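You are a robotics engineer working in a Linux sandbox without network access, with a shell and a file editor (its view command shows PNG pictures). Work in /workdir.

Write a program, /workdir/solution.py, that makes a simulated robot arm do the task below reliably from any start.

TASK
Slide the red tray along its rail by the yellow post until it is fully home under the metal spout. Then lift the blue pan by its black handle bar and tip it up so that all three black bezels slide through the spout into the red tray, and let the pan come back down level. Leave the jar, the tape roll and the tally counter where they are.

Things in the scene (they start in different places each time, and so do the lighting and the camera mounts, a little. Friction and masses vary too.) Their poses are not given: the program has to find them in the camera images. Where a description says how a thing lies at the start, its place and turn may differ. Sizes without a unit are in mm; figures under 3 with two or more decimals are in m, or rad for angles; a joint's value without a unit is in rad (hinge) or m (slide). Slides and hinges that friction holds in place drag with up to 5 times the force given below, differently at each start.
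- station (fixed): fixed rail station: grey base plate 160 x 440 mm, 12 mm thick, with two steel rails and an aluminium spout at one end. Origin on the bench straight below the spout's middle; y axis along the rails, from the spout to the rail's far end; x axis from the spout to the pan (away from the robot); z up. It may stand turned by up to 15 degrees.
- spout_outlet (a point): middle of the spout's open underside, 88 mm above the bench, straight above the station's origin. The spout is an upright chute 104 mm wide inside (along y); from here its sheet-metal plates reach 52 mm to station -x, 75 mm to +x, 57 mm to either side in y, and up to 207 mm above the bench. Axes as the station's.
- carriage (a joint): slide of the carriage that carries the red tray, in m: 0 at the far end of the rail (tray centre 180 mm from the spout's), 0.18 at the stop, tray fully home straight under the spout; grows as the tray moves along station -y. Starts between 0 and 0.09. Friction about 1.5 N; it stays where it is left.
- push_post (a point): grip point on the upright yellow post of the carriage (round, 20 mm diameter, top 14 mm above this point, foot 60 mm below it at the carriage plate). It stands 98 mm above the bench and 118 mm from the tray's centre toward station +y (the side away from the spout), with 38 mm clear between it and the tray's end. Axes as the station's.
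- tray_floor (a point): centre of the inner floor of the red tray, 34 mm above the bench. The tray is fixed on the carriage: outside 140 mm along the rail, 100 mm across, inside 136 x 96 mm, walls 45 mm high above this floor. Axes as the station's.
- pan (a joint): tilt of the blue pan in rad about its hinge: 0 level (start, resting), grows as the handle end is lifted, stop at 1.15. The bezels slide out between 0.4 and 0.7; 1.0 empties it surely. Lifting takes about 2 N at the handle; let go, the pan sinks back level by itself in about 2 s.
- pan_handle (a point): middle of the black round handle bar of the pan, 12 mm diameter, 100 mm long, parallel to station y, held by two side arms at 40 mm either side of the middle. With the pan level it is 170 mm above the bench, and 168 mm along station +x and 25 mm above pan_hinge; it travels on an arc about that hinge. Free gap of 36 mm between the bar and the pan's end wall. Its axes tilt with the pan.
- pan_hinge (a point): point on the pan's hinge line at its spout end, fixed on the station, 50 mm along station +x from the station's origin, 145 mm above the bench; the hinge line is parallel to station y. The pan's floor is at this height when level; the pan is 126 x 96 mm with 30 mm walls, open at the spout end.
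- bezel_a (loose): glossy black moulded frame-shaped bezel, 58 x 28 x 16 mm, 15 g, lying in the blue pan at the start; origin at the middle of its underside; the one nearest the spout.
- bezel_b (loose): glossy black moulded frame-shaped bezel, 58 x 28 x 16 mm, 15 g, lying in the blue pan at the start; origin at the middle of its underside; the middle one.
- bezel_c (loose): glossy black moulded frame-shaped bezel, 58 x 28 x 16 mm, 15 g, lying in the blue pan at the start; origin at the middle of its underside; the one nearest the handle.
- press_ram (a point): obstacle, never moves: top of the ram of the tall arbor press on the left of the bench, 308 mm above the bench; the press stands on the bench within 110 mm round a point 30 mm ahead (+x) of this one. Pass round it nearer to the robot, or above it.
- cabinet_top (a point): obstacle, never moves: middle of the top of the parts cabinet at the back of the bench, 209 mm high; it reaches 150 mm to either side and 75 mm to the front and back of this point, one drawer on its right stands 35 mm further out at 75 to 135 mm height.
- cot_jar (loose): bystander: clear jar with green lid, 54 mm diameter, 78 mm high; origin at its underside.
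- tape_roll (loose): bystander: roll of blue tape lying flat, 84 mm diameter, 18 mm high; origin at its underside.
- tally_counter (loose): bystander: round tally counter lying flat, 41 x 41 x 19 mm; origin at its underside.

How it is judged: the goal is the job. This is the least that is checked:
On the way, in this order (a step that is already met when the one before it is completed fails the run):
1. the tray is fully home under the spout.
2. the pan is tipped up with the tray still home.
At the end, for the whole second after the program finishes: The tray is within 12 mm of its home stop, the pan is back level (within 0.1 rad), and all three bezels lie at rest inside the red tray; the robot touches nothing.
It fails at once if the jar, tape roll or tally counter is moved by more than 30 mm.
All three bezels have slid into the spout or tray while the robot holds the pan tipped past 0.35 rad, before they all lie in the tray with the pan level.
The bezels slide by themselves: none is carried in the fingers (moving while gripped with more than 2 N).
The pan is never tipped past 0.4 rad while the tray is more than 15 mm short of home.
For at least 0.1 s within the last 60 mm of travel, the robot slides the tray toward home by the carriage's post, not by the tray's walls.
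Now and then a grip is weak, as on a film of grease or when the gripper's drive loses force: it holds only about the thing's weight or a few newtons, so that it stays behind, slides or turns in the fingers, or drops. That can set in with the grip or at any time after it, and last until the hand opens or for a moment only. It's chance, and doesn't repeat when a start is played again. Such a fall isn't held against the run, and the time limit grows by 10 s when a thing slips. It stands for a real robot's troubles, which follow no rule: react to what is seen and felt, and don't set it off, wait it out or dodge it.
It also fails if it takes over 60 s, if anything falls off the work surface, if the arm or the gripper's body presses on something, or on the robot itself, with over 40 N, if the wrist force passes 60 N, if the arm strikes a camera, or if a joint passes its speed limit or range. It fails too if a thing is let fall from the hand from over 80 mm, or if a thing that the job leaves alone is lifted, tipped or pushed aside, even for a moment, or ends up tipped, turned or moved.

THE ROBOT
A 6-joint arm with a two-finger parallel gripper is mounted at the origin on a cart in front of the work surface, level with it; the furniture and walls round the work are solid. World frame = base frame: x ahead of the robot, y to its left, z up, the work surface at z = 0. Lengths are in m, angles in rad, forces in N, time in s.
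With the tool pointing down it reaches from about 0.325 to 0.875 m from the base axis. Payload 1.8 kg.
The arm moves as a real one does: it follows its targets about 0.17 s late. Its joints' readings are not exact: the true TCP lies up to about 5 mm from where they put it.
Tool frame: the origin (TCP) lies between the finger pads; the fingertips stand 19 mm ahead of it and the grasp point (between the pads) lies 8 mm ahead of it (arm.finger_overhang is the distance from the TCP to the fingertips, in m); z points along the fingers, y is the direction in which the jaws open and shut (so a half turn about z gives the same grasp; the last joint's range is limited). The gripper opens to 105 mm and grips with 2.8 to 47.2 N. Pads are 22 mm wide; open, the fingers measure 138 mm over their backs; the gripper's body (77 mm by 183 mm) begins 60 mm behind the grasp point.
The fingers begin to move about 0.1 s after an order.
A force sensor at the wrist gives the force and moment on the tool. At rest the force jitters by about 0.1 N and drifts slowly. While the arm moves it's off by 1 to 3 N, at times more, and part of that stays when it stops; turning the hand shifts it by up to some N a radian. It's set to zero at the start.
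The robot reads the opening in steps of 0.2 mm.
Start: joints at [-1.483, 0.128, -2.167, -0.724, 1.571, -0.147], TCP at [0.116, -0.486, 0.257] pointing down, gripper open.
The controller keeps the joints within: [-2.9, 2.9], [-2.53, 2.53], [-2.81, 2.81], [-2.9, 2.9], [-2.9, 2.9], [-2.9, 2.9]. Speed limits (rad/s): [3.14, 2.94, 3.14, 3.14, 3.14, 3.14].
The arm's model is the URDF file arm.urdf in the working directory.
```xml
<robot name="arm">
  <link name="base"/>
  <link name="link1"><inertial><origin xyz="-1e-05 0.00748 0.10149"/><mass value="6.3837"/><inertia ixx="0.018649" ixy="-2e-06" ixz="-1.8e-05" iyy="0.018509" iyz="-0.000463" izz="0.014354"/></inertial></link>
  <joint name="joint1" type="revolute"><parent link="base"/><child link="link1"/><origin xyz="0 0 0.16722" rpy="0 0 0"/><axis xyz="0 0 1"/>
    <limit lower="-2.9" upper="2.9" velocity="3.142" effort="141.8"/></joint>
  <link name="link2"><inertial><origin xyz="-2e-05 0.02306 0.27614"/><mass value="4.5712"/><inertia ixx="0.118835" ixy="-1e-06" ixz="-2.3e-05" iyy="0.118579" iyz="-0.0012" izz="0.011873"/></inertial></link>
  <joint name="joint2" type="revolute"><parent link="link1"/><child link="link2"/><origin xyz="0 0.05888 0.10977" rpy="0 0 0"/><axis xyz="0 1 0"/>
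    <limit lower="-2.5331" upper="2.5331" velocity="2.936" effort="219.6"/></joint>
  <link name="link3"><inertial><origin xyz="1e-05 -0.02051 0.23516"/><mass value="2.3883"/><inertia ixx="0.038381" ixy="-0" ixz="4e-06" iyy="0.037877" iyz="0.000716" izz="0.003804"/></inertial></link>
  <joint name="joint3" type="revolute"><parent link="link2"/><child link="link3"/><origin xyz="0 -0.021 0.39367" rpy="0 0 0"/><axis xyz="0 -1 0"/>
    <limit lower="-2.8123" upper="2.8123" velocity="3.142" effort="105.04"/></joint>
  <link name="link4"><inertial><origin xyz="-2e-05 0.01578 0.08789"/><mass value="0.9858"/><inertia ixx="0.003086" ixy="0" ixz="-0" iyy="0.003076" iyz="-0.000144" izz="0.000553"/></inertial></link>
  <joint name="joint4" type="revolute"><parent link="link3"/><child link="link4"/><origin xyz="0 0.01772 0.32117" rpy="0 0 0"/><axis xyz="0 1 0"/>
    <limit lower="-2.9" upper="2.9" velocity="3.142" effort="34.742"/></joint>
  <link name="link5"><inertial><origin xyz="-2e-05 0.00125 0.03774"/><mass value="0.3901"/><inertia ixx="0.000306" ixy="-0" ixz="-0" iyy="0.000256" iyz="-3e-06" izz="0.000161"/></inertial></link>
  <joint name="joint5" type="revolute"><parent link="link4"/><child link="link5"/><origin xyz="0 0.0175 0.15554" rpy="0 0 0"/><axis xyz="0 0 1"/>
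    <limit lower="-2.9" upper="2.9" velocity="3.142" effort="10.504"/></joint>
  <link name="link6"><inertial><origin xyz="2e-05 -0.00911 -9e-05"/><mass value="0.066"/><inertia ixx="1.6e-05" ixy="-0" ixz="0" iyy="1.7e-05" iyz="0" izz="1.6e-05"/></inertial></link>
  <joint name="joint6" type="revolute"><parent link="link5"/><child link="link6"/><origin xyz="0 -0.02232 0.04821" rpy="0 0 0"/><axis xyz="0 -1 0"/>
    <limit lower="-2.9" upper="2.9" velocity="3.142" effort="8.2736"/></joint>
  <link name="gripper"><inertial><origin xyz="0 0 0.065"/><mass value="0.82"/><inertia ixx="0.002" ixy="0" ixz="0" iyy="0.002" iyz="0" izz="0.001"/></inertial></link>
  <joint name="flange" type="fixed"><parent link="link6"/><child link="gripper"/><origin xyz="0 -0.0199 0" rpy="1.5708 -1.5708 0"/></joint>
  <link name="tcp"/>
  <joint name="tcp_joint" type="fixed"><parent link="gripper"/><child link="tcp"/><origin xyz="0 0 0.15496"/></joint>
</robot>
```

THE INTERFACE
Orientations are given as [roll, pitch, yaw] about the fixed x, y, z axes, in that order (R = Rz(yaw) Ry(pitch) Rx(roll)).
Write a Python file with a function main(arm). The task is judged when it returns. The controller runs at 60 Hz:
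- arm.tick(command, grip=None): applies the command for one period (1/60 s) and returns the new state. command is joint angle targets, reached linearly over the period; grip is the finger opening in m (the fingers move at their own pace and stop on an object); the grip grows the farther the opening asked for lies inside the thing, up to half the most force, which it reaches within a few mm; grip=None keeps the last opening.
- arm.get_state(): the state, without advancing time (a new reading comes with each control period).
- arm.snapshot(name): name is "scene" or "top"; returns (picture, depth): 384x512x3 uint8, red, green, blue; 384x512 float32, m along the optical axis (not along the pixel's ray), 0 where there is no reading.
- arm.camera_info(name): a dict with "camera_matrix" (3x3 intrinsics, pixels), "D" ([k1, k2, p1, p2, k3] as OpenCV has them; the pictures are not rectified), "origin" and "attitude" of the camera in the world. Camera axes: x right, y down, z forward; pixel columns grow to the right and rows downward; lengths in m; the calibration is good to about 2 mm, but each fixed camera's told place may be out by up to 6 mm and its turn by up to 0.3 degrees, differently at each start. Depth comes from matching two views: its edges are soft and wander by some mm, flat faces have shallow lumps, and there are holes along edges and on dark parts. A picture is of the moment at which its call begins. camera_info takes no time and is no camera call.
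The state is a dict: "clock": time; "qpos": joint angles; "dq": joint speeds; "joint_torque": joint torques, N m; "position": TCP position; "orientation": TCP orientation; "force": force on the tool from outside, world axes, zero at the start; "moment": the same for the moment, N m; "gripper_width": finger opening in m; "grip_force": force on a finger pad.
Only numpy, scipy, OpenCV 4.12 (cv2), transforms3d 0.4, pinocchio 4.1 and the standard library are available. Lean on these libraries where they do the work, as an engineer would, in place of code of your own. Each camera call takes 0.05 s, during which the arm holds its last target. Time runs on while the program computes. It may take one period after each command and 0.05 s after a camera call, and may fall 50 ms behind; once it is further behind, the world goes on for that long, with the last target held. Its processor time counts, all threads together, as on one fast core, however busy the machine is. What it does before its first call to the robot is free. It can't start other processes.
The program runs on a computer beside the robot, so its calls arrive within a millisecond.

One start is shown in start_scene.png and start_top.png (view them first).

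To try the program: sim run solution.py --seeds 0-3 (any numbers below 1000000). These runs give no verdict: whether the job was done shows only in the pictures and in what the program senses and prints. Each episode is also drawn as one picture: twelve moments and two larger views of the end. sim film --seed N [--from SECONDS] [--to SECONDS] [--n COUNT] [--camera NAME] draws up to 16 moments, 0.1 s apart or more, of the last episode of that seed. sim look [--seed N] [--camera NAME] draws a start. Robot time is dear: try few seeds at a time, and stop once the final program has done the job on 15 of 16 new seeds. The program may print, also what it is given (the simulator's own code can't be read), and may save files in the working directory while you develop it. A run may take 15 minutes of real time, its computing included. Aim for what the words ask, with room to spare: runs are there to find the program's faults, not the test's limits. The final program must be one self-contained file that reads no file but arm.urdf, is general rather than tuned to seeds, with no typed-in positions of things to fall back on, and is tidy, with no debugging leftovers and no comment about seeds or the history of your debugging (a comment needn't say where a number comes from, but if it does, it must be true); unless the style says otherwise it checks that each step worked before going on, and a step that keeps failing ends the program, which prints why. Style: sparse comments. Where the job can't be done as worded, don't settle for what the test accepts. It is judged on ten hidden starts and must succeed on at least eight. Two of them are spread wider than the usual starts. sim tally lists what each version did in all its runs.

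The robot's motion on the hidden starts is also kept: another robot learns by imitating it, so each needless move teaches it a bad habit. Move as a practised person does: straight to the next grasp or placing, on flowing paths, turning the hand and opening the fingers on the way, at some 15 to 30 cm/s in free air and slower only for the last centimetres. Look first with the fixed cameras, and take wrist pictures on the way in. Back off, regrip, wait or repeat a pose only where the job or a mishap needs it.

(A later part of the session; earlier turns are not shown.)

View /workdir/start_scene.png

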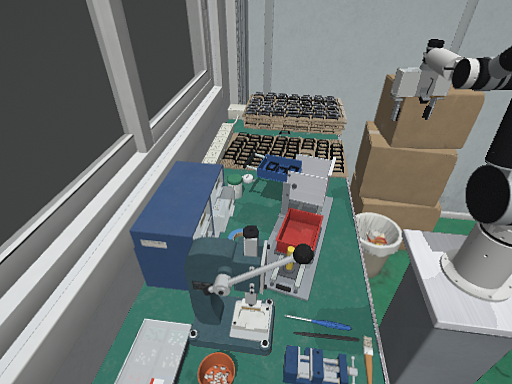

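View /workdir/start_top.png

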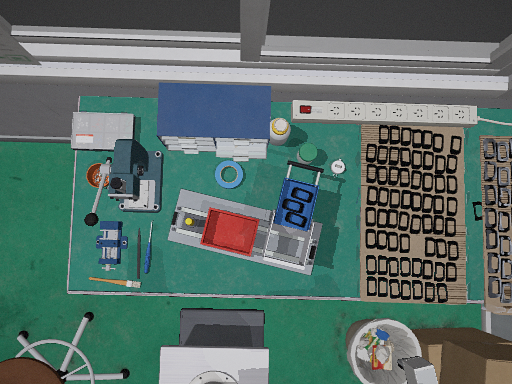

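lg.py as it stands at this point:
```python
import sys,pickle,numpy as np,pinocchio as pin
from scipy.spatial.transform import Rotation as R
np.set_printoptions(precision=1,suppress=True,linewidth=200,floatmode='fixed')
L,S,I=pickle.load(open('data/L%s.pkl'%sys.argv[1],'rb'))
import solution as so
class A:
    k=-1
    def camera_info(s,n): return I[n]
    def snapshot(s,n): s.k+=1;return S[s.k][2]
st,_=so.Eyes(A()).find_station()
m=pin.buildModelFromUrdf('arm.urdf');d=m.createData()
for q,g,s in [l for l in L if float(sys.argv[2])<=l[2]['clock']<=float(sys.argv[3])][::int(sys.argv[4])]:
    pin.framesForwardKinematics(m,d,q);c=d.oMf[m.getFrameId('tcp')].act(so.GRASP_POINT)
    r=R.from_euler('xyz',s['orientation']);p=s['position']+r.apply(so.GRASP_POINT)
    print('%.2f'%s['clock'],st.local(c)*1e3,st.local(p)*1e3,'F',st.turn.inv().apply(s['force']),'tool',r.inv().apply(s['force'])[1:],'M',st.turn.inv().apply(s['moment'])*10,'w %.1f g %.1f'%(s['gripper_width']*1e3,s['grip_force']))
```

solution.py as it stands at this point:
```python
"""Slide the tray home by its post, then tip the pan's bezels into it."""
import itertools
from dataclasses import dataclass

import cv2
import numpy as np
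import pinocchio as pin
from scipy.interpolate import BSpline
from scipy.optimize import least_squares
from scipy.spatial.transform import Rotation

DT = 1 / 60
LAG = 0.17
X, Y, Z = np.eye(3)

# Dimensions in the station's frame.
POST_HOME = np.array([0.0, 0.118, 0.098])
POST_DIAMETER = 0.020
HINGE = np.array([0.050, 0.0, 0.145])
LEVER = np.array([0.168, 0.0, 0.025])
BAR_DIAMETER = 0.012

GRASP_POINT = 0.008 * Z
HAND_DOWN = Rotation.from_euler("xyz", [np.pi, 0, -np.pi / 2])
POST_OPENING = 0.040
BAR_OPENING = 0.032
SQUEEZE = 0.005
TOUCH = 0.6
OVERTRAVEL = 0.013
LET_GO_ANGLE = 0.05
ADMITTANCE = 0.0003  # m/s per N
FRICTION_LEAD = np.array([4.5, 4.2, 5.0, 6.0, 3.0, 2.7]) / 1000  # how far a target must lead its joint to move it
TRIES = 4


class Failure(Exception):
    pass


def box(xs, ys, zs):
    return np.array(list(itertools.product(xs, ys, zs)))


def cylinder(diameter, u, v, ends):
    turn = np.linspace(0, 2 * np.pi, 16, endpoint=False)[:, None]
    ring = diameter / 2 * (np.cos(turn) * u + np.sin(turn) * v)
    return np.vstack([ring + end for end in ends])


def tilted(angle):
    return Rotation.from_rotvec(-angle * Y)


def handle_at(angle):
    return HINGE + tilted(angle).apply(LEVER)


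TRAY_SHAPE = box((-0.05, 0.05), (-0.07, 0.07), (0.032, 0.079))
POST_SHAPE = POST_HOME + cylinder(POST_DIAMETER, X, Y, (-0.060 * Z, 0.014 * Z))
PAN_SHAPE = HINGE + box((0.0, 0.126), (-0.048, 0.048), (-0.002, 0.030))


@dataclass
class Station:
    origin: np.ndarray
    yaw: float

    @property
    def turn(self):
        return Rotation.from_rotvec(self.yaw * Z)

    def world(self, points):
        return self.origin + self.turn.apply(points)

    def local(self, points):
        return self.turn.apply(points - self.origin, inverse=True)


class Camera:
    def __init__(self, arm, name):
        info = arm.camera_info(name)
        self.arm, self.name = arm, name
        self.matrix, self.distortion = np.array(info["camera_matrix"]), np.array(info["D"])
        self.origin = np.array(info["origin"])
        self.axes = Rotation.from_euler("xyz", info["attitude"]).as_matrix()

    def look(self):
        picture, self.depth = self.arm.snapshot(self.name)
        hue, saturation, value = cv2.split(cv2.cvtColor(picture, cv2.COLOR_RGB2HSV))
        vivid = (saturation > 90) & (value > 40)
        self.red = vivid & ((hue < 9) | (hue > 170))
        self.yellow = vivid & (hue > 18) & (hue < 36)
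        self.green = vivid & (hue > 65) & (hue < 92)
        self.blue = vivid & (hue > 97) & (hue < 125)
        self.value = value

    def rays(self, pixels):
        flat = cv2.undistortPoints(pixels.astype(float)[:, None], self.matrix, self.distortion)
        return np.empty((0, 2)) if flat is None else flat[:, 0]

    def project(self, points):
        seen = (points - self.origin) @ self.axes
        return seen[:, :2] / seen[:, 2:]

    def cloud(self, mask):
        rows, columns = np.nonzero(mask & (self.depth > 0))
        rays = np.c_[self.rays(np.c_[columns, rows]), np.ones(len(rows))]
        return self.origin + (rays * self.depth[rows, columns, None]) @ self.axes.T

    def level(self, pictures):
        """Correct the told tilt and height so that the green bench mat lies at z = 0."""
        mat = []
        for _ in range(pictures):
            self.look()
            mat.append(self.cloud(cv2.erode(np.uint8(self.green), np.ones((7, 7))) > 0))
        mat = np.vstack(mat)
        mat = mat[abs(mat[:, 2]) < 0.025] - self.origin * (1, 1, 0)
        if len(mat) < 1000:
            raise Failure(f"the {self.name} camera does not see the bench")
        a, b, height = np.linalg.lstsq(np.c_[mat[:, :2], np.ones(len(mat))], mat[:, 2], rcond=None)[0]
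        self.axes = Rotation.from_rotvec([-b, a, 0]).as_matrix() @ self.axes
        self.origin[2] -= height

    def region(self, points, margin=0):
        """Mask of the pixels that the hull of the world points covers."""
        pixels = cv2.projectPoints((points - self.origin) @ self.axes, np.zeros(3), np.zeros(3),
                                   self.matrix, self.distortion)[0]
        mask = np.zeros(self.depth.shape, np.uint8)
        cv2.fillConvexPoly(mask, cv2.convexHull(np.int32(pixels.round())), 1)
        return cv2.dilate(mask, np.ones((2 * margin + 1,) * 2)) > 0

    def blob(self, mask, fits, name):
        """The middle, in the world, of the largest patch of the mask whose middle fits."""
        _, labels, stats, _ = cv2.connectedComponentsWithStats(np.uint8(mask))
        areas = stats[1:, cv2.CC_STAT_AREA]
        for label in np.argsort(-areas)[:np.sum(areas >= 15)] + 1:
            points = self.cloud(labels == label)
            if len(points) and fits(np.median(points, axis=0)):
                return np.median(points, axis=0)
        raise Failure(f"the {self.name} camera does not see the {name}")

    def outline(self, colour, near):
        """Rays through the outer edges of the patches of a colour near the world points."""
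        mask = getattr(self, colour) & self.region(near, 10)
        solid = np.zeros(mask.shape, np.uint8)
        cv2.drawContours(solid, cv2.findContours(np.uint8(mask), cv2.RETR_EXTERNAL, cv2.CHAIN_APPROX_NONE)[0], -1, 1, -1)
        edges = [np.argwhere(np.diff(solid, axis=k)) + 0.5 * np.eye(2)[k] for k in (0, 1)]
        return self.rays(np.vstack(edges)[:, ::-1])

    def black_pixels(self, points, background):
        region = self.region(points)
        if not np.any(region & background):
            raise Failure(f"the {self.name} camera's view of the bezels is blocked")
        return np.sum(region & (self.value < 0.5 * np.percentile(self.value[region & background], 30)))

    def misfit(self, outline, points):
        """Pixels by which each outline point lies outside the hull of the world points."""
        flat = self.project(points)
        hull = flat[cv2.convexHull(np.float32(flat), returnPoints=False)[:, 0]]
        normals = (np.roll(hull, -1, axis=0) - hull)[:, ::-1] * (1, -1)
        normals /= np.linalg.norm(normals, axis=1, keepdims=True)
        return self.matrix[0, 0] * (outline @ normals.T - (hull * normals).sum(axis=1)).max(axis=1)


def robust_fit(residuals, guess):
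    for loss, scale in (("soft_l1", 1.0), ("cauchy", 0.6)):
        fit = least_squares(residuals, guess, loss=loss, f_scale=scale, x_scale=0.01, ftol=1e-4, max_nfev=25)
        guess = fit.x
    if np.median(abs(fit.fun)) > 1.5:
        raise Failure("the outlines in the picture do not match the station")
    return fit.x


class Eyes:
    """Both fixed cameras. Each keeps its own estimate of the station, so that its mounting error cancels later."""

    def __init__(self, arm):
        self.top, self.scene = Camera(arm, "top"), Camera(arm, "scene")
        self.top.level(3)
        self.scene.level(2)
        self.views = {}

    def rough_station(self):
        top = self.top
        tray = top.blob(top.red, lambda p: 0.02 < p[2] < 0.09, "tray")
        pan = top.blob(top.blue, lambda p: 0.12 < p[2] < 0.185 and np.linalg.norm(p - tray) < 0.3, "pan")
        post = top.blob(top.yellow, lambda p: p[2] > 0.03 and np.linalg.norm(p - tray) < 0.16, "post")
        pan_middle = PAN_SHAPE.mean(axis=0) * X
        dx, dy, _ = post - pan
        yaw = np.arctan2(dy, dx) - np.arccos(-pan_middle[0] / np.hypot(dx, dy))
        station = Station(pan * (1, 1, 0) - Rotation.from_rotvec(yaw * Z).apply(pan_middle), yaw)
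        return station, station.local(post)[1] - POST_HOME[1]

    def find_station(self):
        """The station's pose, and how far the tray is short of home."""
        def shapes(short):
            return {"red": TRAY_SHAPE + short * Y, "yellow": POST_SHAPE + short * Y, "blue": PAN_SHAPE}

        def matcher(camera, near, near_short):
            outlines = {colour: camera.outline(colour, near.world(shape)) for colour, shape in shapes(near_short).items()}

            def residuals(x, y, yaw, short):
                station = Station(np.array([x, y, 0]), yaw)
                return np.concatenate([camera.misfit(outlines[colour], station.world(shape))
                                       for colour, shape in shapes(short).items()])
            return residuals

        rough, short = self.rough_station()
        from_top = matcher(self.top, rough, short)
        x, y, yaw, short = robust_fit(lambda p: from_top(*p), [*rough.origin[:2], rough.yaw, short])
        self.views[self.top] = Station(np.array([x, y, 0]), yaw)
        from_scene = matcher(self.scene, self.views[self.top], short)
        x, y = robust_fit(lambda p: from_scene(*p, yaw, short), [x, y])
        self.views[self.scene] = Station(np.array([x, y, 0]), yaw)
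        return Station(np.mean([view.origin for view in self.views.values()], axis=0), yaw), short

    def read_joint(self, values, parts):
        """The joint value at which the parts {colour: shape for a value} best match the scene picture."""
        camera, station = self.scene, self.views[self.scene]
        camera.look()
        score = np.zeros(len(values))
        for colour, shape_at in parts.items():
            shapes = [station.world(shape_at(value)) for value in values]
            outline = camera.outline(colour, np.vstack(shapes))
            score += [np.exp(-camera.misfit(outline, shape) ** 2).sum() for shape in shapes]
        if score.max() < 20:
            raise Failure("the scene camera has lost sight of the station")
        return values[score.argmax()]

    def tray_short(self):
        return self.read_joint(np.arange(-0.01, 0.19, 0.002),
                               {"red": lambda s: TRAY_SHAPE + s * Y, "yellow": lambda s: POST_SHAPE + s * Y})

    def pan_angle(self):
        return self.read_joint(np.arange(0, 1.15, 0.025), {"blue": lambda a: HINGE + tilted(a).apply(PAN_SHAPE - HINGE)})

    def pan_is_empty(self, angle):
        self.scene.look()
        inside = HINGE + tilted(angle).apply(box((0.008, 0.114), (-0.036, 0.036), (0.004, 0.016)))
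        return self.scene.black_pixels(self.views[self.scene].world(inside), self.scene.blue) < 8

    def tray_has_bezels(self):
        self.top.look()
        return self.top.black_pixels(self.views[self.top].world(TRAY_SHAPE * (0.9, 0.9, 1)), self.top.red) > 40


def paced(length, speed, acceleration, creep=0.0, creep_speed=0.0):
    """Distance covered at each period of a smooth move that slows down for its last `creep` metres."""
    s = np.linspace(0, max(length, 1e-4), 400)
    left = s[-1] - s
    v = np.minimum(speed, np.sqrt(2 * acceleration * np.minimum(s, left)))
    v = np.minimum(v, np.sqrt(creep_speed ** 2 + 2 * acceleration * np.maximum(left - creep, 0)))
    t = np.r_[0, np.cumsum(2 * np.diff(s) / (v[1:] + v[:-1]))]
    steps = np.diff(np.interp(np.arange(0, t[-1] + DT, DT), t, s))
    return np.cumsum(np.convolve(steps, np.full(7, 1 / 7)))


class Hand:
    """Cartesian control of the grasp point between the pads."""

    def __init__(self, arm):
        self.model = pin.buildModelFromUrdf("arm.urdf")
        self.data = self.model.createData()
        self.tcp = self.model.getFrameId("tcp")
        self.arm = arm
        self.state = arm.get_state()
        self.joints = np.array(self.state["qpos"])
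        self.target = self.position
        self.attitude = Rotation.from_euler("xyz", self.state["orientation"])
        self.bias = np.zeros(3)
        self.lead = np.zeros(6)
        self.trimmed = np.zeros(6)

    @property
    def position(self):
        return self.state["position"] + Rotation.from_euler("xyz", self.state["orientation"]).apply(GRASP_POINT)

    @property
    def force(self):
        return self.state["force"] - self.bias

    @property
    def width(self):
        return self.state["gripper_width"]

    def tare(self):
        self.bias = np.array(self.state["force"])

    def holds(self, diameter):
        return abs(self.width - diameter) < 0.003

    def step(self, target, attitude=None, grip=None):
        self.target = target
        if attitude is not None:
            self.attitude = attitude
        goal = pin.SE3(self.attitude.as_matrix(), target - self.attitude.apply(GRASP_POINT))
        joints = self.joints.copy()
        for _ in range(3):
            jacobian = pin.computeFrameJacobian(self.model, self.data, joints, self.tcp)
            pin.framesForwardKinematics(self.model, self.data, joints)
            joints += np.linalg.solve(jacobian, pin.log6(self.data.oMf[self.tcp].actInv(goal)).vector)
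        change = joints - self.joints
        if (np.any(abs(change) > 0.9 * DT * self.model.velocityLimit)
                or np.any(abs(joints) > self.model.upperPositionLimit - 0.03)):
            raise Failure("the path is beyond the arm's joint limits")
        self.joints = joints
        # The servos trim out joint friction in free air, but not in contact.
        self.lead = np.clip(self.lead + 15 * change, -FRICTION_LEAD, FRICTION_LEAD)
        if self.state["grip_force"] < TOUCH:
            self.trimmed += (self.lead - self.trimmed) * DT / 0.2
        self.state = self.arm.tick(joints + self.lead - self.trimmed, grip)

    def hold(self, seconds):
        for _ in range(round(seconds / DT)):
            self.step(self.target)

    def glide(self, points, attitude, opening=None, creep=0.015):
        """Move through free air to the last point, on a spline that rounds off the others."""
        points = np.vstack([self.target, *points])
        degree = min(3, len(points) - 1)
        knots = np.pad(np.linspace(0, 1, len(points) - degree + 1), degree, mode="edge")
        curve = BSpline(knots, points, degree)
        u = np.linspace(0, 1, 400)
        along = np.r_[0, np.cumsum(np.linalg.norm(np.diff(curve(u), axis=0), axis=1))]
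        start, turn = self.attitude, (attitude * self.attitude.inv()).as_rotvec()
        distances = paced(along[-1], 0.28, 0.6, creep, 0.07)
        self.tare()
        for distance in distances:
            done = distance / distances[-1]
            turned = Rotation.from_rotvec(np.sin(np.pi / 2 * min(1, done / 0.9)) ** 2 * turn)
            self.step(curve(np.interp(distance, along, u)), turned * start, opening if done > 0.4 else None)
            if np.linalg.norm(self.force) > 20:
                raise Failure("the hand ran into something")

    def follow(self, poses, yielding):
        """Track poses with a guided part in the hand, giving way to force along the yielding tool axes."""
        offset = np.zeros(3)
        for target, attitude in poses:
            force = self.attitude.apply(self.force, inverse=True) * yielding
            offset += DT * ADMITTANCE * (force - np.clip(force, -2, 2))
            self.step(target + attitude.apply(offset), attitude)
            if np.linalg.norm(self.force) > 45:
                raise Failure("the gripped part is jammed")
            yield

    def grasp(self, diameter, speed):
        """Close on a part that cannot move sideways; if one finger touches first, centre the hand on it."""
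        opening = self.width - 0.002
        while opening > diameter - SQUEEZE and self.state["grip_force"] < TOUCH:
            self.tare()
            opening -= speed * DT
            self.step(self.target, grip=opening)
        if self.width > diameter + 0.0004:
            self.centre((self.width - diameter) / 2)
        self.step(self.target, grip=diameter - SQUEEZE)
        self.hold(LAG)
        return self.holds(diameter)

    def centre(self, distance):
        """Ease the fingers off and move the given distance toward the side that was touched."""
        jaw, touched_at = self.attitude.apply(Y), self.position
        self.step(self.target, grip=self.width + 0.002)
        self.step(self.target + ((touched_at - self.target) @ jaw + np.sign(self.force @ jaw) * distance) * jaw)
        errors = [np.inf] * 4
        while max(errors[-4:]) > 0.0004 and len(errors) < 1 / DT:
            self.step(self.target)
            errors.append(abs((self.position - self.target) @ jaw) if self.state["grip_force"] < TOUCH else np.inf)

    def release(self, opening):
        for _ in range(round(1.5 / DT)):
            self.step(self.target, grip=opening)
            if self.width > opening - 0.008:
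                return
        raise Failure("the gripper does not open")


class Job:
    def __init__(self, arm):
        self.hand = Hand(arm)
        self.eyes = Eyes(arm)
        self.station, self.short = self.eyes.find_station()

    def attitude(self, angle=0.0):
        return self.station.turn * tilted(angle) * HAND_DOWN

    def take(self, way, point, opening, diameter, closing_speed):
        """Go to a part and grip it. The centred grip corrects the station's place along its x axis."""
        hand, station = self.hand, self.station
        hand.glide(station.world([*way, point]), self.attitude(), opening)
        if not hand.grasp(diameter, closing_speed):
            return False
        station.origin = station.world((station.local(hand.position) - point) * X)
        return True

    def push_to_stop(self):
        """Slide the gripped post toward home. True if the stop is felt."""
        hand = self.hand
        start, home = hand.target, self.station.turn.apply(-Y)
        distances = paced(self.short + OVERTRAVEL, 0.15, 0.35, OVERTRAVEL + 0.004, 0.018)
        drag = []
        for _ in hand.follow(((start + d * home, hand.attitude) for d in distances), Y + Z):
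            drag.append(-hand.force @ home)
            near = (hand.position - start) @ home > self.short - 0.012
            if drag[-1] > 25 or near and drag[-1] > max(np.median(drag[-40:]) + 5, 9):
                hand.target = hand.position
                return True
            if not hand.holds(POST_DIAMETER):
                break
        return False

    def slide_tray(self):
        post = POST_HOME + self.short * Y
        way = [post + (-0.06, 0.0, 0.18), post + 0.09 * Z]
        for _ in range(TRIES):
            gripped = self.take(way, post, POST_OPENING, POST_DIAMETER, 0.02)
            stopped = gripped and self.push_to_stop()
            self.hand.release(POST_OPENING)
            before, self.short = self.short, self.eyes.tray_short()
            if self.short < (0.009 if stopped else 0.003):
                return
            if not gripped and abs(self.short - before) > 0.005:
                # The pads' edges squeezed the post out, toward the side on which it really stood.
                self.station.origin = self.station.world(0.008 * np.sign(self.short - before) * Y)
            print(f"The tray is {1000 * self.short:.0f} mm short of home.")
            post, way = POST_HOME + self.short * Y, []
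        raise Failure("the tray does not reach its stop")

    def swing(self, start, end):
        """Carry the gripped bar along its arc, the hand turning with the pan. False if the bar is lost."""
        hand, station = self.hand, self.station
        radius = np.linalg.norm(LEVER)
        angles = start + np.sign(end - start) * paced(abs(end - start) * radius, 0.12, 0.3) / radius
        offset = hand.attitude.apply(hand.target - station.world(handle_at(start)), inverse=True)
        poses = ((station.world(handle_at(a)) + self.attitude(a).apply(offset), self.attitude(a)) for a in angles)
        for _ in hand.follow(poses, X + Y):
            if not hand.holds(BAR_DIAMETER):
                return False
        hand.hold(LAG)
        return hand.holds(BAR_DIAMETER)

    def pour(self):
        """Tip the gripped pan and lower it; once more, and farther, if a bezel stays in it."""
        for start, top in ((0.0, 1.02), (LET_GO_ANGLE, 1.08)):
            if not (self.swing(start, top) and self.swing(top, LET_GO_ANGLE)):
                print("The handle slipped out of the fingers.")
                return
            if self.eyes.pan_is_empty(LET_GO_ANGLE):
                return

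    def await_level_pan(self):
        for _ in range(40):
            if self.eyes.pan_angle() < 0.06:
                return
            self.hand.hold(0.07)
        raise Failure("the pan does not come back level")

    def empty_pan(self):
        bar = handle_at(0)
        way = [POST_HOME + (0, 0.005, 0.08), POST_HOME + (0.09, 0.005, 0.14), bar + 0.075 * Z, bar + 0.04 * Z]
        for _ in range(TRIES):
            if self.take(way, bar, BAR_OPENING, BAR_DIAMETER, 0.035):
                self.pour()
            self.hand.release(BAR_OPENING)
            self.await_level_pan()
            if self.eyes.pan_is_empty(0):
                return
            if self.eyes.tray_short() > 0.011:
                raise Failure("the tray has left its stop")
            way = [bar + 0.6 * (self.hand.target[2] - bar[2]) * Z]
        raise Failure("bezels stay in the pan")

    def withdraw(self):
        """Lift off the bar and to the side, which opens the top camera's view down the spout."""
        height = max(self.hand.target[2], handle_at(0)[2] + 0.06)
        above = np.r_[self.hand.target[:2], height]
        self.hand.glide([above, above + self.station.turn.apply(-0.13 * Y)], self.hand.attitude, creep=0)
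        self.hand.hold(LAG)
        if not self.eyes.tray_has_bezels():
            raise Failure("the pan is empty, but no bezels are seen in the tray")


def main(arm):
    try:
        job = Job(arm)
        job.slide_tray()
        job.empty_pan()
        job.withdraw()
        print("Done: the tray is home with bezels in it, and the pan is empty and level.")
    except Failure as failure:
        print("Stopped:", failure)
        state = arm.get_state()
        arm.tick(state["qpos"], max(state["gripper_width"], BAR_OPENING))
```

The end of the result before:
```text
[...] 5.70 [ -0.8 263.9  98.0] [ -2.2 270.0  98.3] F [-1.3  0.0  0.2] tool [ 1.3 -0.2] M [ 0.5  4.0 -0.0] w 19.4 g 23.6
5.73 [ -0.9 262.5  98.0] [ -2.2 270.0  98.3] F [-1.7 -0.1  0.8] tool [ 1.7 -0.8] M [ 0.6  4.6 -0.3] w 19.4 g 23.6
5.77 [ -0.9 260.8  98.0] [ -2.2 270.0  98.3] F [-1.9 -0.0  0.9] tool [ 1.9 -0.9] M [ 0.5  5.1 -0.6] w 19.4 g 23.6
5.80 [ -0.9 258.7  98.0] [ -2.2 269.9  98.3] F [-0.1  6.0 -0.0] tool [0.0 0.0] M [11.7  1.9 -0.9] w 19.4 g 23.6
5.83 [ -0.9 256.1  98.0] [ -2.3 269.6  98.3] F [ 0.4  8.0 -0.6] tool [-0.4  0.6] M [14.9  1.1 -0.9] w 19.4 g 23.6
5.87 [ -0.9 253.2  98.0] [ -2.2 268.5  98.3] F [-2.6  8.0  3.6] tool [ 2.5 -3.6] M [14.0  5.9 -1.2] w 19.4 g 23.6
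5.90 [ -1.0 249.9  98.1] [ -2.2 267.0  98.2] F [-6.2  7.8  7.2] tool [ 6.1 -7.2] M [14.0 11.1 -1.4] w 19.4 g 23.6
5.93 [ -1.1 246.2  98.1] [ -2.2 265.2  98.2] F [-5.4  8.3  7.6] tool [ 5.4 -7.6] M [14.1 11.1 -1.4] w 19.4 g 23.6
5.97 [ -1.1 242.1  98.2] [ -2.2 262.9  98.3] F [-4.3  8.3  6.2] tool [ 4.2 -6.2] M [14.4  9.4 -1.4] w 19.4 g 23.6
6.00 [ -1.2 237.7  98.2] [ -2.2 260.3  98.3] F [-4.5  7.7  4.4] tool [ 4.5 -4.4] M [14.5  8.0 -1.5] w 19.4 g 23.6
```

```bash
cd /workdir; cat > id3.py <<'E'
exec(open('id.py').read().split('P=[]')[0])
np.set_printoptions(precision=1,floatmode='fixed')
r=tau-np.array([pin.computeGeneralizedGravity(m,d,x).copy() for x in q]);G=g('grip_force')
if len(sys.argv)>2:
  k=np.nonzero((t>float(sys.argv[2]))&(t<float(sys.argv[3])))[0]
  for i in k[::2]: print('%.2f'%t[i],(c[i]-c[k[0]])[1:4]*1e3,(q[i]-c[k[0]])[1:4]*1e3,r[i,1:4],G[i].round(1))
np.set_printoptions(precision=2)
for j in range(4):
    best=[];k=t<4
    for D in np.arange(0.03,.15,.005):
      for T in (.001,.02,.04,.06):
        ref=np.interp(t-D,t,c[:,j]);a=1-np.exp(-1/60/T)
        for i in range(1,k.sum()): ref[i]=ref[i-1]+a*(ref[i]-ref[i-1])
        e=(ref-q[:,j])[k]
        A=np.c_[e,dq[k,j],np.cumsum(e)/60,q[k,j]-q[0,j],np.ones(k.sum())];x=np.linalg.lstsq(A,r[k,j],rcond=None)[0];best.append(((A@x-r[k,j]).std()/r[k,j].std(),D,T,*x))
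    f=(abs(dq[:,j])>.01)&(G<.1)
    x=np.linalg.lstsq(np.c_[np.sign(dq[f,j]),dq[f,j],ddq[f,j],np.ones(f.sum())],r[f,j],rcond=None)[0]
    print(j+1,np.array(min(best)),x)
E
python id3.py 3c18c 4.35 5.5; python id3.py b5ddb;python id3.py 11126 4.2 5.4
```

```text
4.37 [0.0 0.0 0.0] [-0.2 -0.2  0.0] [15.9  8.2 -2.7] 0.0
4.40 [-0.0  0.0  0.0] [-0.2 -0.1  0.0] [16.0  8.2 -2.7] 0.0
4.43 [-0.0  0.0  0.0] [-0.2 -0.1  0.0] [16.0  8.2 -2.7] 0.6
4.47 [-10.4  -6.8  -4.8] [-0.2 -0.4  0.1] [16.1  8.3 -2.7] 3.8
4.50 [-10.4  -6.8  -4.8] [-0.2 -0.6  0.2] [ 7.2  6.3 -3.1] 7.6
4.53 [-10.4  -6.8  -4.8] [-0.3 -0.9  0.3] [-2.3  3.8 -3.6] 11.7
4.57 [-10.4  -6.8  -4.8] [-0.2 -0.2  0.0] [-7.9  2.0 -3.8] 1.6
4.60 [-9.7 -6.8 -4.8] [-0.1 -0.1 -1.6] [-11.1   0.8  -2.8] 0.0
4.63 [-8.5 -6.8 -4.8] [-0.1 -0.1 -3.1] [-14.4  -0.6  -2.5] 0.0
4.67 [-7.5 -6.8 -4.8] [-0.1 -0.1 -3.8] [-16.5  -2.2  -2.7] 0.0
4.70 [-6.6 -6.8 -4.8] [-0.1 -0.1 -4.0] [-18.0  -3.6  -2.7] 0.0
4.73 [-5.9 -6.8 -4.8] [-0.1 -0.1 -4.2] [-19.1  -5.1  -2.8] 0.0
4.77 [-5.3 -6.8 -4.8] [-0.1 -0.1 -4.4] [-20.1  -6.4  -2.8] 0.0
4.80 [-4.7 -6.8 -4.8] [-0.3 -0.1 -4.4] [-18.7  -7.8  -2.8] 0.1
4.83 [-4.3 -6.8 -4.8] [-0.7 -0.2 -4.4] [-17.3  -9.2  -2.9] 0.3
4.87 [-3.9 -6.8 -4.8] [-1.2 -0.4 -4.4] [-16.4  -8.7  -2.9] 0.1
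4.90 [-3.6 -6.8 -4.8] [-1.6 -1.2 -4.4] [-15.6  -8.3  -2.9] 0.0
4.93 [-3.4 -6.8 -4.8] [-2.0 -2.1 -4.4] [-15.2  -8.0  -3.0] 0.0
4.97 [-3.2 -6.8 -4.8] [-2.3 -2.9 -4.4] [-15.0  -7.9  -3.0] 0.0
5.00 [-3.0 -6.8 -4.8] [-2.5 -3.6 -4.4] [-15.1  -7.9  -3.0] 0.0
5.03 [-2.8 -6.8 -4.8] [-2.6 -4.1 -4.4] [-15.3  -7.9  -3.0] 0.0
5.07 [-2.7 -6.8 -4.8] [-2.6 -4.6 -4.4] [-15.5  -7.9  -3.1] 0.0
5.10 [-2.6 -6.8 -4.8] [-2.6 -4.9 -4.4] [-15.4  -7.9  -3.1] 0.0
5.13 [-2.5 -6.8 -4.8] [-2.6 -5.2 -4.4] [-15.2  -7.9  -3.1] 0.0
5.17 [-2.4 -6.8 -4.8] [-2.6 -5.5 -4.4] [-15.0  -7.9  -3.2] 0.0
5.20 [-2.4 -6.8 -4.8] [-2.6 -5.7 -4.4] [-14.8  -8.0  -3.2] 0.0
5.23 [-2.3 -6.8 -4.8] [-2.6 -5.9 -4.4] [-14.7  -8.0  -3.2] 0.0
5.27 [-2.3 -6.8 -4.8] [-2.6 -6.0 -4.4] [-14.4  -8.0  -3.2] 0.0
5.30 [-2.2 -6.8 -4.8] [-2.6 -6.1 -4.4] [-14.2  -8.0  -3.3] 0.0
5.33 [-2.2 -6.8 -4.8] [-2.6 -6.3 -4.4] [-14.0  -8.0  -3.3] 0.0
5.37 [-2.2 -6.8 -4.8] [-2.6 -6.3 -4.4] [-13.8  -8.0  -3.3] 0.0
5.40 [-2.1 -6.8 -4.8] [-2.6 -6.4 -4.4] [-13.6  -8.0  -3.3] 0.0
5.43 [-2.1 -6.8 -4.8] [-2.6 -6.5 -4.4] [-13.3  -8.0  -3.3] 0.0
5.47 [-2.1 -6.8 -4.8] [-2.6 -6.5 -4.4] [-13.1  -8.0  -3.4] 0.0
1 [    0.14     0.03     0.00   849.03  -161.21  9097.85 -1203.14     0.09] [11.47 10.27  4.55 -0.01]
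2 [   0.21    0.03    0.00 1723.33 -218.99  707.67  -85.37  -17.89] [15.95 14.57 11.44  0.27]
3 [  0.24   0.03   0.00 646.33 -71.91 527.56 -59.89  -3.57] [ 8.56  4.86  1.72 -0.03]
4 [  0.25   0.04   0.06 406.19 -25.95 -66.02   5.45  -1.13] [ 2.75  1.02  0.12 -0.02]
1 [   0.20    0.03    0.00  975.31 -167.77 7573.53 -993.14    1.15] [11.17 11.03  4.54 -0.17]
2 [   0.22    0.03    0.00 1739.18 -224.89  864.55 -103.41  -18.50] [15.85 14.95 11.41  0.21]
3 [  0.25   0.03   0.00 565.47 -59.02 658.07 -76.83  -3.31] [ 8.47  4.99  1.74 -0.01]
4 [  0.28   0.03   0.06 393.00 -29.18 -43.00   5.11  -1.19] [ 2.74  1.04  0.11 -0.03]
4.22 [0.0 0.0 0.0] [-0.6 -0.3  0.0] [15.8  8.2 -2.7] 0.0
4.25 [-0.0  0.0  0.0] [-0.5 -0.4  0.1] [15.9  8.3 -2.7] 1.4
4.28 [-12.0 -11.9  -8.3] [-0.5 -0.6  0.2] [16.4  8.4 -2.8] 5.0
4.32 [-12.0 -11.9  -8.3] [-0.5 -0.8  0.3] [ 6.2  4.9 -3.3] 8.9
4.35 [-12.0 -11.9  -8.3] [-0.6 -1.1  0.4] [-4.6  0.5 -4.2] 13.1
4.38 [-12.0 -11.9  -8.3] [-0.4 -0.4 -0.3] [-11.0  -2.5  -4.1] 2.3
4.42 [-11.3 -11.9  -8.3] [-0.4 -0.3 -2.6] [-14.8  -4.6  -3.1] 0.8
4.45 [-11.3 -11.9  -8.3] [-0.4 -0.4 -4.3] [-18.0  -6.8  -3.2] 0.8
4.48 [-11.3 -11.9  -8.3] [-0.4 -0.4 -5.2] [-21.1  -8.7  -3.3] 0.8
4.52 [-10.6 -11.9  -8.3] [-0.8 -1.1 -6.3] [-21.1  -8.6  -2.9] 0.0
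4.55 [ -9.5 -11.9  -8.3] [-1.6 -2.2 -7.5] [-19.3  -8.5  -2.6] 0.0
4.58 [ -8.6 -11.9  -8.3] [-2.7 -3.6 -8.1] [-16.7  -8.2  -2.6] 0.0
4.62 [ -7.8 -11.9  -8.3] [-3.8 -4.9 -8.3] [-14.6  -8.0  -2.7] 0.0
4.65 [ -7.1 -11.9  -8.3] [-4.7 -6.0 -8.3] [-13.5  -7.9  -2.7] 0.0
4.68 [ -6.5 -11.8  -8.3] [-5.3 -7.0 -8.4] [-13.2  -7.9  -2.7] 0.0
4.72 [ -6.1 -11.8  -8.3] [-5.7 -7.9 -8.4] [-13.5  -7.9  -2.7] 0.0
4.75 [ -5.7 -11.8  -8.3] [-5.7 -8.5 -8.4] [-14.0  -7.9  -2.7] 0.0
4.78 [ -5.3 -11.8  -8.3] [-5.7 -9.1 -8.4] [-13.3  -7.9  -2.7] 0.0
4.82 [ -5.0 -11.8  -8.3] [-5.7 -9.6 -8.4] [-12.6  -7.9  -2.7] 0.0
4.85 [ -4.8 -11.8  -8.3] [ -5.7 -10.0  -8.4] [-11.9  -7.9  -2.7] 0.0
4.88 [ -4.6 -11.8  -8.3] [ -5.7 -10.3  -8.4] [-11.1  -7.9  -2.7] 0.0
4.92 [ -4.4 -11.8  -8.3] [ -5.7 -10.5  -8.4] [-10.4  -7.9  -2.7] 0.0
4.95 [ -4.3 -11.8  -8.3] [ -5.7 -10.7  -8.4] [-9.6 -8.0 -2.7] 0.0
4.98 [ -4.2 -11.8  -8.3] [ -5.7 -10.9  -8.4] [-8.8 -8.0 -2.7] 0.0
5.02 [ -4.1 -11.8  -8.3] [ -5.7 -11.1  -8.4] [-8.0 -8.0 -2.7] 0.0
5.05 [ -4.0 -11.8  -8.3] [ -5.7 -11.2  -8.4] [-7.2 -8.0 -2.7] 0.0
5.08 [ -3.9 -11.8  -8.3] [ -5.7 -11.3  -8.4] [-6.4 -8.0 -2.7] 0.0
5.12 [ -3.9 -11.8  -8.3] [ -5.7 -11.4  -8.4] [-5.6 -8.0 -2.7] 0.0
5.15 [ -3.8 -11.8  -8.3] [ -5.7 -11.5  -8.4] [-4.7 -8.0 -2.6] 0.0
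5.18 [ -3.8 -11.8  -8.3] [ -5.7 -11.5  -8.4] [-3.8 -8.0 -2.6] 0.0
5.22 [ -3.7 -11.8  -8.3] [ -5.7 -11.6  -8.4] [-3.0 -8.0 -2.6] 0.0
5.25 [ -3.7 -11.8  -8.3] [ -5.7 -11.6  -8.4] [-2.1 -8.0 -2.6] 0.0
5.28 [ -3.7 -11.8  -8.3] [ -5.7 -11.6  -8.4] [-1.2 -8.0 -2.6] 0.0
5.32 [ -3.7 -11.8  -8.3] [ -5.7 -11.7  -8.4] [-0.4 -8.0 -2.6] 0.0
5.35 [ -3.7 -11.8  -8.3] [ -5.7 -11.7  -8.4] [ 0.5 -8.0 -2.6] 0.0
5.38 [ -3.6 -11.8  -8.3] [ -5.7 -11.7  -8.4] [ 1.4 -8.0 -2.6] 0.0
1 [    0.16     0.03     0.00   903.95  -165.44  8651.06 -1142.06     0.32] [11.46 10.31  4.52 -0.02]
2 [   0.21    0.03    0.00 1743.83 -222.31  716.31  -85.69  -17.98] [15.81 14.90 11.39  0.19]
3 [  0.24   0.03   0.00 630.58 -69.83 535.12 -61.18  -3.66] [8.43 5.04 1.74 0.02]
4 [  0.26   0.04   0.06 403.18 -25.76 -67.13   5.62  -1.13] [ 2.75  1.02  0.12 -0.02]
```

```bash
cd /workdir; python - <<'E'
s=open('solution.py').read()
def rep(a,b):
    global s
    assert s.count(a)==1,a
    s=s.replace(a,b)
a=s.index("    def grasp(");b=s.index("    def release")
s=s[:a]+'''    def sense_friction(self):
        """With the arm at rest in free air, read from the torques how each joint leans on its friction."""
        gravity = pin.computeGeneralizedGravity(self.model, self.data, self.joints)
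        lead = np.clip((self.state["joint_torque"] - gravity) / SERVO_STIFFNESS, -FRICTION_LEAD, FRICTION_LEAD)
        self.trimmed += lead - self.lead
        self.lead = lead

    def grasp(self, diameter, speed):
        """Close on a part that cannot move sideways; if one finger touches first, centre the hand on it."""
        jaw, opening = self.attitude.apply(Y), self.width - 0.002
        for _ in range(TRIES):
            while opening > diameter - SQUEEZE and self.state["grip_force"] < TOUCH:
                self.tare()
                self.sense_friction()
                opening -= speed * DT
                self.step(self.target, grip=opening)
            gap = self.width - diameter
            if gap < 0.001:
                self.step(self.target, grip=diameter - SQUEEZE)
                self.hold(0.08)
                return self.holds(diameter)
            opening = self.width
            shift = (self.position - self.target) @ jaw + np.sign(self.force @ jaw) * gap / 2
            self.step(self.target + shift * jaw, grip=opening + 0.002)
            self.hold(0.22)
        return False

'''+s[b:]
a=s.index("FRICTION_LEAD = ");b=s.index("TRIES = ")
s=s[:a]+'''SERVO_STIFFNESS = np.array([1930, 2790, 1270, 350, 220, 190])  # N m per rad
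JOINT_FRICTION = np.array([11.4, 15.8, 8.5, 2.75, 0.8, 0.68])  # N m
FRICTION_LEAD = 0.85 * JOINT_FRICTION / SERVO_STIFFNESS
'''+s[b:]
open('solution.py','w').write(s)
w=open('wrap.txt').read()
w=w.replace("        w.snapshot('top');w.snapshot('scene')\n        I={n:arm.camera_info(n) for n in('top','scene')}\n","").replace("    w=W()\n","    w=W();I={n:arm.camera_info(n) for n in('top','scene')}\n")
open('wrap.txt','w').write(w)
E
cat solution.py wrap.txt > dbg.py; sim run dbg.py --seeds 3-6 | grep -v -e release -e glide -e black -e pan_a;  python lg.py 3c18c 4.4 5.4 2; echo;python lg.py 63a8d 4.3 5.4 2
```

```text
seed 3: ran (17.82 s)
  peaks (forces smoothed over 0.04 s; joint_speed as a share of its limit): {'wrist_N': 22.16, 'joint_speed': 0.42}
  printed:
    0.25 find_station (Station(origin=array([ 0.44539355, -0.20437525,  0.        ]), yaw=np.float64(-0.20464029913748125)), np.float64(0.1521364883917284)) w 105.3 Fmax 0.0 
    5.48 grasp True w 19.4 Fmax 29.1 
    5.48 take True w 19.4 Fmax 29.1 [ 443.1 -203.9    0. ]
    7.57 push_to_stop True w 19.4 Fmax 19.7 
    7.83 tray_short 0.0 w 37.8 Fmax 0.0 
    10.65 grasp True w 11.6 Fmax 9.8 
    10.65 take True w 11.6 Fmax 9.8 [ 443.1 -203.9    0. ]
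    12.77 swing True w 11.6 Fmax 9.8 
    14.82 swing True w 11.6 Fmax 8.5 
    Done: the tray is home with bezels in it, and the pan is empty and level.
    data/L3c18c.pkl
seed 4: ran (16.9 s)
  peaks (forces smoothed over 0.04 s; joint_speed as a share of its limit): {'wrist_N': 22.97, 'joint_speed': 0.42}
  printed:
    0.25 find_station (Station(origin=array([ 0.44398538, -0.2133702 ,  0.        ]), yaw=np.float64(-0.28486755402159863)), np.float64(0.09664983783528451)) w 105.3 Fmax 0.0 
    5.33 grasp True w 19.4 Fmax 29.9 
    5.33 take True w 19.4 Fmax 29.9 [ 444.4 -213.5    0. ]
    6.65 push_to_stop True w 19.4 Fmax 22.0 
    6.92 tray_short 0.002 w 37.8 Fmax 0.0 
    9.73 grasp True w 11.6 Fmax 4.9 
    9.73 take True w 11.6 Fmax 4.9 [ 444.8 -213.6    0. ]
    11.85 swing True w 11.6 Fmax 12.0 
    13.90 swing True w 11.6 Fmax 8.0 
    Done: the tray is home with bezels in it, and the pan is empty and level.
    data/L63a8d.pkl
seed 5: ran (17.97 s)
  peaks (forces smoothed over 0.04 s; joint_speed as a share of its limit): {'wrist_N': 19.72, 'joint_speed': 0.43}
  printed:
    0.25 find_station (Station(origin=array([ 0.42140913, -0.2161793 ,  0.        ]), yaw=np.float64(-0.30326394661486)), np.float64(0.16010524518350575)) w 105.3 Fmax 0.0 
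    5.45 grasp True w 19.4 Fmax 25.5 
    5.45 take True w 19.4 Fmax 25.5 [ 417.4 -214.9    0. ]
    7.33 push_to_stop True w 19.4 Fmax 19.3 
    7.60 tray_short 0.002 w 37.8 Fmax 0.0 
    10.80 grasp True w 11.6 Fmax 11.5 
    10.80 take True w 11.6 Fmax 11.5 [ 418.3 -215.2    0. ]
    12.92 swing True w 11.6 Fmax 14.1 
    14.97 swing True w 11.6 Fmax 13.6 
    Done: the tray is home with bezels in it, and the pan is empty and level.
    data/L11126.pkl
seed 6: ran (18.17 s)
  peaks (forces smoothed over 0.04 s; joint_speed as a share of its limit): {'wrist_N': 31.6, 'joint_speed': 0.43}
  printed:
    0.25 find_station (Station(origin=array([ 0.43420541, -0.18475643,  0.        ]), yaw=np.float64(-0.25392599110553116)), np.float64(0.1790554448013861)) w 105.3 Fmax 0.0 
    5.62 grasp True w 19.4 Fmax 32.9 
    5.62 take True w 19.4 Fmax 32.9 [ 432.7 -184.4    0. ]
    7.55 push_to_stop True w 19.4 Fmax 20.7 
    7.82 tray_short 0.002 w 37.8 Fmax 0.0 
    11.00 grasp True w 11.6 Fmax 36.5 
    11.00 take True w 11.6 Fmax 36.5 [ 431.8 -184.1    0. ]
    13.12 swing True w 11.6 Fmax 9.5 
    15.17 swing True w 11.6 Fmax 14.8 
    Done: the tray is home with bezels in it, and the pan is empty and level.
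    data/La51d6.pkl
seed 3 drawn, picture: /workdir/pics/film_25_3.png
seed 4 drawn, picture: /workdir/pics/film_25_4.png
seed 5 drawn, picture: /workdir/pics/film_25_5.png
seed 6 drawn, picture: /workdir/pics/film_25_6.png
4 run
4.40 [ -0.0 270.1  98.0] [ -0.1 270.3  98.1] F [ 0.2 -0.5 -0.1] tool [-0.2  0.1] M [-0.1  0.0  0.1] w 24.9 g 0.0
4.43 [ -0.0 270.1  98.0] [ -0.1 270.3  98.0] F [-0.7 -0.6  0.2] tool [ 0.7 -0.2] M [-0.2  1.8 -0.1] w 24.3 g 0.5
4.47 [ -6.4 270.0  99.5] [ -0.3 270.4  97.9] F [-7.0 -0.7  3.7] tool [ 7.0 -3.7] M [-0.9 13.8 -0.2] w 23.6 g 3.6
4.50 [ -6.4 270.0  99.5] [ -0.4 270.4  97.9] F [-15.0  -1.3   8.3] tool [15.0 -8.3] M [-1.9 28.7 -0.7] w 23.0 g 7.5
4.53 [ -6.4 270.0  99.5] [ -0.6 270.4  97.8] F [-23.3  -1.7  13.5] tool [ 23.3 -13.5] M [-3.0 44.5 -0.9] w 22.4 g 11.6
4.57 [ -6.4 270.0  99.5] [ -0.6 270.3  97.8] F [-7.6  0.3  7.4] tool [ 7.6 -7.4] M [ 0.8 14.7 -0.3] w 22.8 g 3.7
4.60 [ -6.1 270.0  99.3] [ -0.5 270.3  98.0] F [-0.0 -0.5 -0.2] tool [0.0 0.2] M [-0.2  0.3  0.0] w 24.3 g 0.0
4.63 [ -5.4 270.0  99.1] [ -0.5 270.3  98.1] F [ 0.3 -0.4  0.1] tool [-0.3 -0.1] M [-0.1 -0.2 -0.0] w 25.1 g 0.0
4.67 [ -4.9 270.0  98.9] [ -1.0 270.2  97.9] F [ 0.6 -0.4  0.2] tool [-0.6 -0.2] M [-0.1 -0.1  0.0] w 25.5 g 0.0
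4.70 [ -4.5 270.1  98.8] [ -1.7 270.1  97.5] F [ 0.4 -0.4  0.0] tool [-0.4 -0.0] M [-0.1  0.2  0.1] w 25.7 g 0.0
4.73 [ -4.1 270.1  98.7] [ -2.4 269.9  97.2] F [ 0.2 -0.4 -0.5] tool [-0.2  0.5] M [-0.1  0.1  0.1] w 25.7 g 0.0
4.77 [ -3.8 270.1  98.6] [ -2.8 269.9  97.2] F [-0.1 -0.5 -0.6] tool [0.1 0.6] M [-0.2  0.2  0.0] w 25.7 g 0.0
4.80 [ -3.5 270.1  98.5] [ -3.0 269.8  97.3] F [ 0.1 -0.5 -0.7] tool [-0.1  0.7] M [0.0 0.2 0.1] w 25.3 g 0.0
4.83 [ -3.3 270.1  98.4] [ -3.0 269.8  97.4] F [ 0.1 -0.2 -0.5] tool [-0.1  0.5] M [-0.1  0.0  0.1] w 24.1 g 0.0
4.87 [ -3.1 270.1  98.3] [ -2.9 269.8  97.6] F [ 0.1 -0.1 -0.2] tool [-0.1  0.2] M [-0.1  0.0  0.1] w 23.2 g 0.0
4.90 [ -3.0 270.1  98.3] [ -2.9 269.8  97.7] F [ 0.0 -0.4 -0.3] tool [-0.0  0.3] M [-0.1  0.1  0.0] w 22.4 g 0.0
4.93 [ -2.8 270.1  98.2] [ -2.9 269.8  97.8] F [ 0.2 -0.4 -0.3] tool [-0.2  0.3] M [-0.2 -0.0  0.0] w 21.7 g 0.0
4.97 [ -2.7 270.1  98.2] [ -2.8 269.9  97.9] F [ 3.1 -0.4 -2.4] tool [-3.1  2.4] M [ 0.2 -5.1  0.1] w 21.1 g 1.5
5.00 [ -2.8 270.1  98.2] [ -2.6 269.8  98.0] F [ 8.7 -0.6 -8.7] tool [-8.7  8.7] M [  0.1 -14.5   0.4] w 20.5 g 4.2
5.03 [ -2.8 270.1  98.2] [ -2.4 269.8  98.1] F [ 15.8  -0.3 -14.6] tool [-15.8  14.6] M [  0.6 -26.0   0.7] w 19.8 g 9.9
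5.07 [ -2.8 270.1  98.2] [ -2.5 269.8  98.1] F [ 17.5  -0.3 -16.1] tool [-17.5  16.1] M [  1.1 -28.7   0.8] w 19.4 g 23.6
5.10 [ -2.8 270.1  98.2] [ -2.7 269.9  98.0] F [-0.1 -1.2 -0.8] tool [0.1 0.8] M [-0.7  0.0  0.0] w 21.1 g 0.2
5.13 [ -2.7 270.1  98.2] [ -2.6 269.9  98.1] F [ 0.8 -0.9 -0.2] tool [-0.8  0.2] M [-0.4 -0.1  0.1] w 22.2 g 0.0
5.17 [ -2.6 270.1  98.1] [ -2.6 269.9  98.1] F [ 0.7 -0.8 -0.6] tool [-0.7  0.6] M [-0.3 -0.1  0.0] w 22.6 g 0.0
5.20 [ -2.6 270.1  98.1] [ -2.6 269.9  98.1] F [ 0.3 -0.6 -0.7] tool [-0.3  0.7] M [-0.1 -0.0  0.0] w 22.8 g 0.0
5.23 [ -2.5 270.1  98.1] [ -2.6 269.9  98.1] F [ 0.4 -0.5 -0.4] tool [-0.4  0.4] M [-0.0 -0.0  0.1] w 23.0 g 0.0
5.27 [ -2.5 270.1  98.1] [ -2.6 269.9  98.1] F [ 0.4 -0.4 -0.7] tool [-0.4  0.7] M [-0.1  0.0  0.0] w 23.0 g 0.0
5.30 [ -2.4 270.1  98.1] [ -2.6 269.9  98.1] F [ 0.3 -0.4 -0.6] tool [-0.3  0.6] M [0.0 0.0 0.1] w 23.0 g 0.0
5.33 [ -2.4 270.1  98.1] [ -2.6 269.9  98.1] F [ 0.5 -0.3 -0.5] tool [-0.5  0.5] M [-0.1  0.1  0.0] w 21.9 g 0.0
5.37 [ -2.4 270.1  98.0] [ -2.6 269.9  98.1] F [ 0.7 -0.3 -0.6] tool [-0.7  0.6] M [ 0.1 -0.7 -0.0] w 20.9 g 0.2
5.40 [ -2.4 270.1  98.0] [ -2.4 269.9  98.2] F [ 8.4  0.0 -4.2] tool [-8.4  4.2] M [  0.9 -14.0   0.4] w 20.0 g 4.0

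4.30 [ -0.0 214.6  98.0] [ -0.2 215.1  98.0] F [-1.1  1.8 -0.0] tool [1.1 0.0] M [ 0.5  0.4 -0.0] w 23.6 g 0.0
4.33 [ -0.0 214.6  98.0] [ -0.2 215.1  98.0] F [-1.1  2.0 -0.0] tool [1.1 0.0] M [ 0.5  0.4 -0.0] w 22.8 g 0.0
4.37 [ -0.0 214.6  98.0] [ -0.2 215.1  98.0] F [-1.0  1.8  0.0] tool [ 1.0 -0.0] M [0.5 0.4 0.0] w 22.2 g 0.0
4.40 [ -0.0 214.6  98.0] [ -0.2 215.1  98.0] F [-0.6  1.8  0.0] tool [ 0.6 -0.0] M [ 0.5 -0.6  0.0] w 21.5 g 0.3
4.43 [ -1.8 213.2  95.3] [  0.0 215.1  98.1] F [ 3.5  1.5 -3.4] tool [-3.5  3.4] M [ 0.5 -7.1  0.4] w 20.9 g 2.2
4.47 [ -1.8 213.2  95.3] [  0.3 215.1  98.2] F [ 6.6  1.3 -7.5] tool [-6.6  7.5] M [ -0.0 -12.8   0.6] w 20.3 g 3.9
4.50 [ -1.8 213.2  95.3] [  0.5 215.1  98.2] F [ 6.3  0.4 -8.9] tool [-6.3  9.0] M [ -1.4 -11.3   0.3] w 19.6 g 12.5
4.53 [ -1.8 213.2  95.3] [  0.5 215.2  98.1] F [ 0.8  0.6 -2.0] tool [-0.8  2.0] M [-1.1 -2.2 -0.0] w 20.3 g 0.9
4.57 [ -1.6 213.3  95.5] [  0.5 215.2  98.1] F [-1.0  1.8 -0.3] tool [1.0 0.3] M [ 0.2  0.2 -0.1] w 21.7 g 0.0
4.60 [ -1.3 213.6  95.9] [  0.5 215.2  98.1] F [-0.9  1.9  0.3] tool [ 0.9 -0.3] M [ 0.5  0.2 -0.0] w 22.6 g 0.0
4.63 [ -1.0 213.7  96.2] [  0.1 215.2  97.7] F [-0.8  2.1 -0.1] tool [0.8 0.1] M [0.5 0.5 0.0] w 23.0 g 0.0
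4.67 [ -0.7 213.9  96.5] [ -0.3 215.1  97.3] F [-0.8  2.1 -0.3] tool [0.8 0.3] M [ 0.5  0.4 -0.0] w 23.2 g 0.0
4.70 [ -0.5 214.0  96.8] [ -0.6 215.1  97.1] F [-0.8  1.7 -0.2] tool [0.8 0.2] M [ 0.5  0.4 -0.1] w 23.2 g 0.0
4.73 [ -0.3 214.1  97.0] [ -0.6 215.1  97.0] F [-0.9  1.8 -0.1] tool [0.9 0.1] M [0.5 0.3 0.0] w 23.2 g 0.0
4.77 [ -0.2 214.2  97.1] [ -0.6 215.1  97.0] F [-0.9  1.7  0.1] tool [ 0.9 -0.1] M [0.5 0.3 0.0] w 22.8 g 0.0
4.80 [ -1.4 214.2  97.2] [ -0.4 215.1  97.1] F [ 6.8  1.5 -4.5] tool [-6.8  4.5] M [  0.9 -12.7   0.6] w 21.5 g 3.7
4.83 [ -1.4 214.2  97.2] [ -0.0 215.1  97.2] F [ 10.3   1.1 -11.5] tool [-10.3  11.4] M [ -0.2 -18.1   0.6] w 20.7 g 5.4
4.87 [ -1.4 214.2  97.2] [  0.2 215.1  97.3] F [ 18.1   1.2 -18.1] tool [-18.1  18.0] M [  0.1 -32.0   1.3] w 20.0 g 9.4
4.90 [ -1.4 214.2  97.2] [  0.1 215.1  97.3] F [ 10.6   0.9 -12.3] tool [-10.6  12.2] M [ -0.5 -18.1   0.6] w 20.5 g 5.3
4.93 [ -1.3 214.3  97.3] [  0.2 215.2  97.5] F [-0.3  2.2  0.7] tool [ 0.3 -0.7] M [ 0.8 -0.2 -0.1] w 22.4 g 0.0
4.97 [ -1.0 214.3  97.4] [  0.0 215.2  97.3] F [-1.8  2.2 -0.5] tool [1.8 0.6] M [0.8 0.9 0.0] w 23.2 g 0.0
5.00 [ -0.8 214.4  97.5] [  0.1 215.2  97.4] F [-1.0  2.1  0.3] tool [ 1.0 -0.3] M [ 0.7  0.4 -0.1] w 23.6 g 0.0
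5.03 [ -0.6 214.4  97.6] [  0.1 215.2  97.4] F [-1.1  1.9 -0.1] tool [1.1 0.1] M [ 0.5  0.4 -0.0] w 23.8 g 0.0
5.07 [ -0.4 214.5  97.6] [  0.1 215.2  97.4] F [-1.2  2.0 -0.3] tool [1.2 0.3] M [ 0.4  0.4 -0.1] w 24.1 g 0.0
5.10 [ -0.2 214.5  97.7] [  0.1 215.2  97.4] F [-0.9  2.0 -0.0] tool [0.9 0.0] M [ 0.5  0.3 -0.0] w 24.1 g 0.0
5.13 [ -0.1 214.5  97.7] [  0.1 215.2  97.4] F [-1.1  1.9 -0.1] tool [1.1 0.1] M [0.5 0.4 0.0] w 23.6 g 0.0
5.17 [ -0.0 214.5  97.8] [  0.1 215.2  97.4] F [-0.9  1.9 -0.1] tool [0.9 0.1] M [ 0.6  0.3 -0.0] w 22.4 g 0.0
5.20 [  0.1 214.6  97.8] [  0.1 215.2  97.4] F [-1.0  1.9 -0.1] tool [1.0 0.1] M [ 0.5  0.3 -0.0] w 21.5 g 0.0
5.23 [  0.1 214.6  97.8] [  0.2 215.2  97.4] F [ 2.3  1.9 -1.5] tool [-2.3  1.5] M [ 0.8 -5.2  0.2] w 20.7 g 1.6
5.27 [  0.1 214.6  97.8] [  0.3 215.2  97.5] F [10.0  2.1 -5.3] tool [-10.0   5.3] M [  1.5 -18.5   0.8] w 20.0 g 5.3
5.30 [  0.1 214.6  97.8] [  0.4 215.1  97.6] F [ 12.8   2.0 -10.3] tool [-12.9  10.3] M [  1.6 -23.5   1.2] w 19.4 g 21.5
5.33 [  0.1 214.6  97.8] [  0.4 215.1  97.6] F [ 12.9   1.8 -10.7] tool [-13.0  10.7] M [  1.5 -23.1   1.1] w 19.4 g 23.6
5.37 [  2.6 214.4  98.6] [  0.4 215.1  97.6] F [ 12.7   1.9 -10.8] tool [-12.8  10.8] M [  1.5 -23.3   1.1] w 19.4 g 23.6
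5.40 [  4.0 214.4  99.3] [  0.4 215.1  97.6] F [ 12.7   1.9 -10.8] tool [-12.7  10.7] M [  1.4 -23.1   1.0] w 19.4 g 23.6
```

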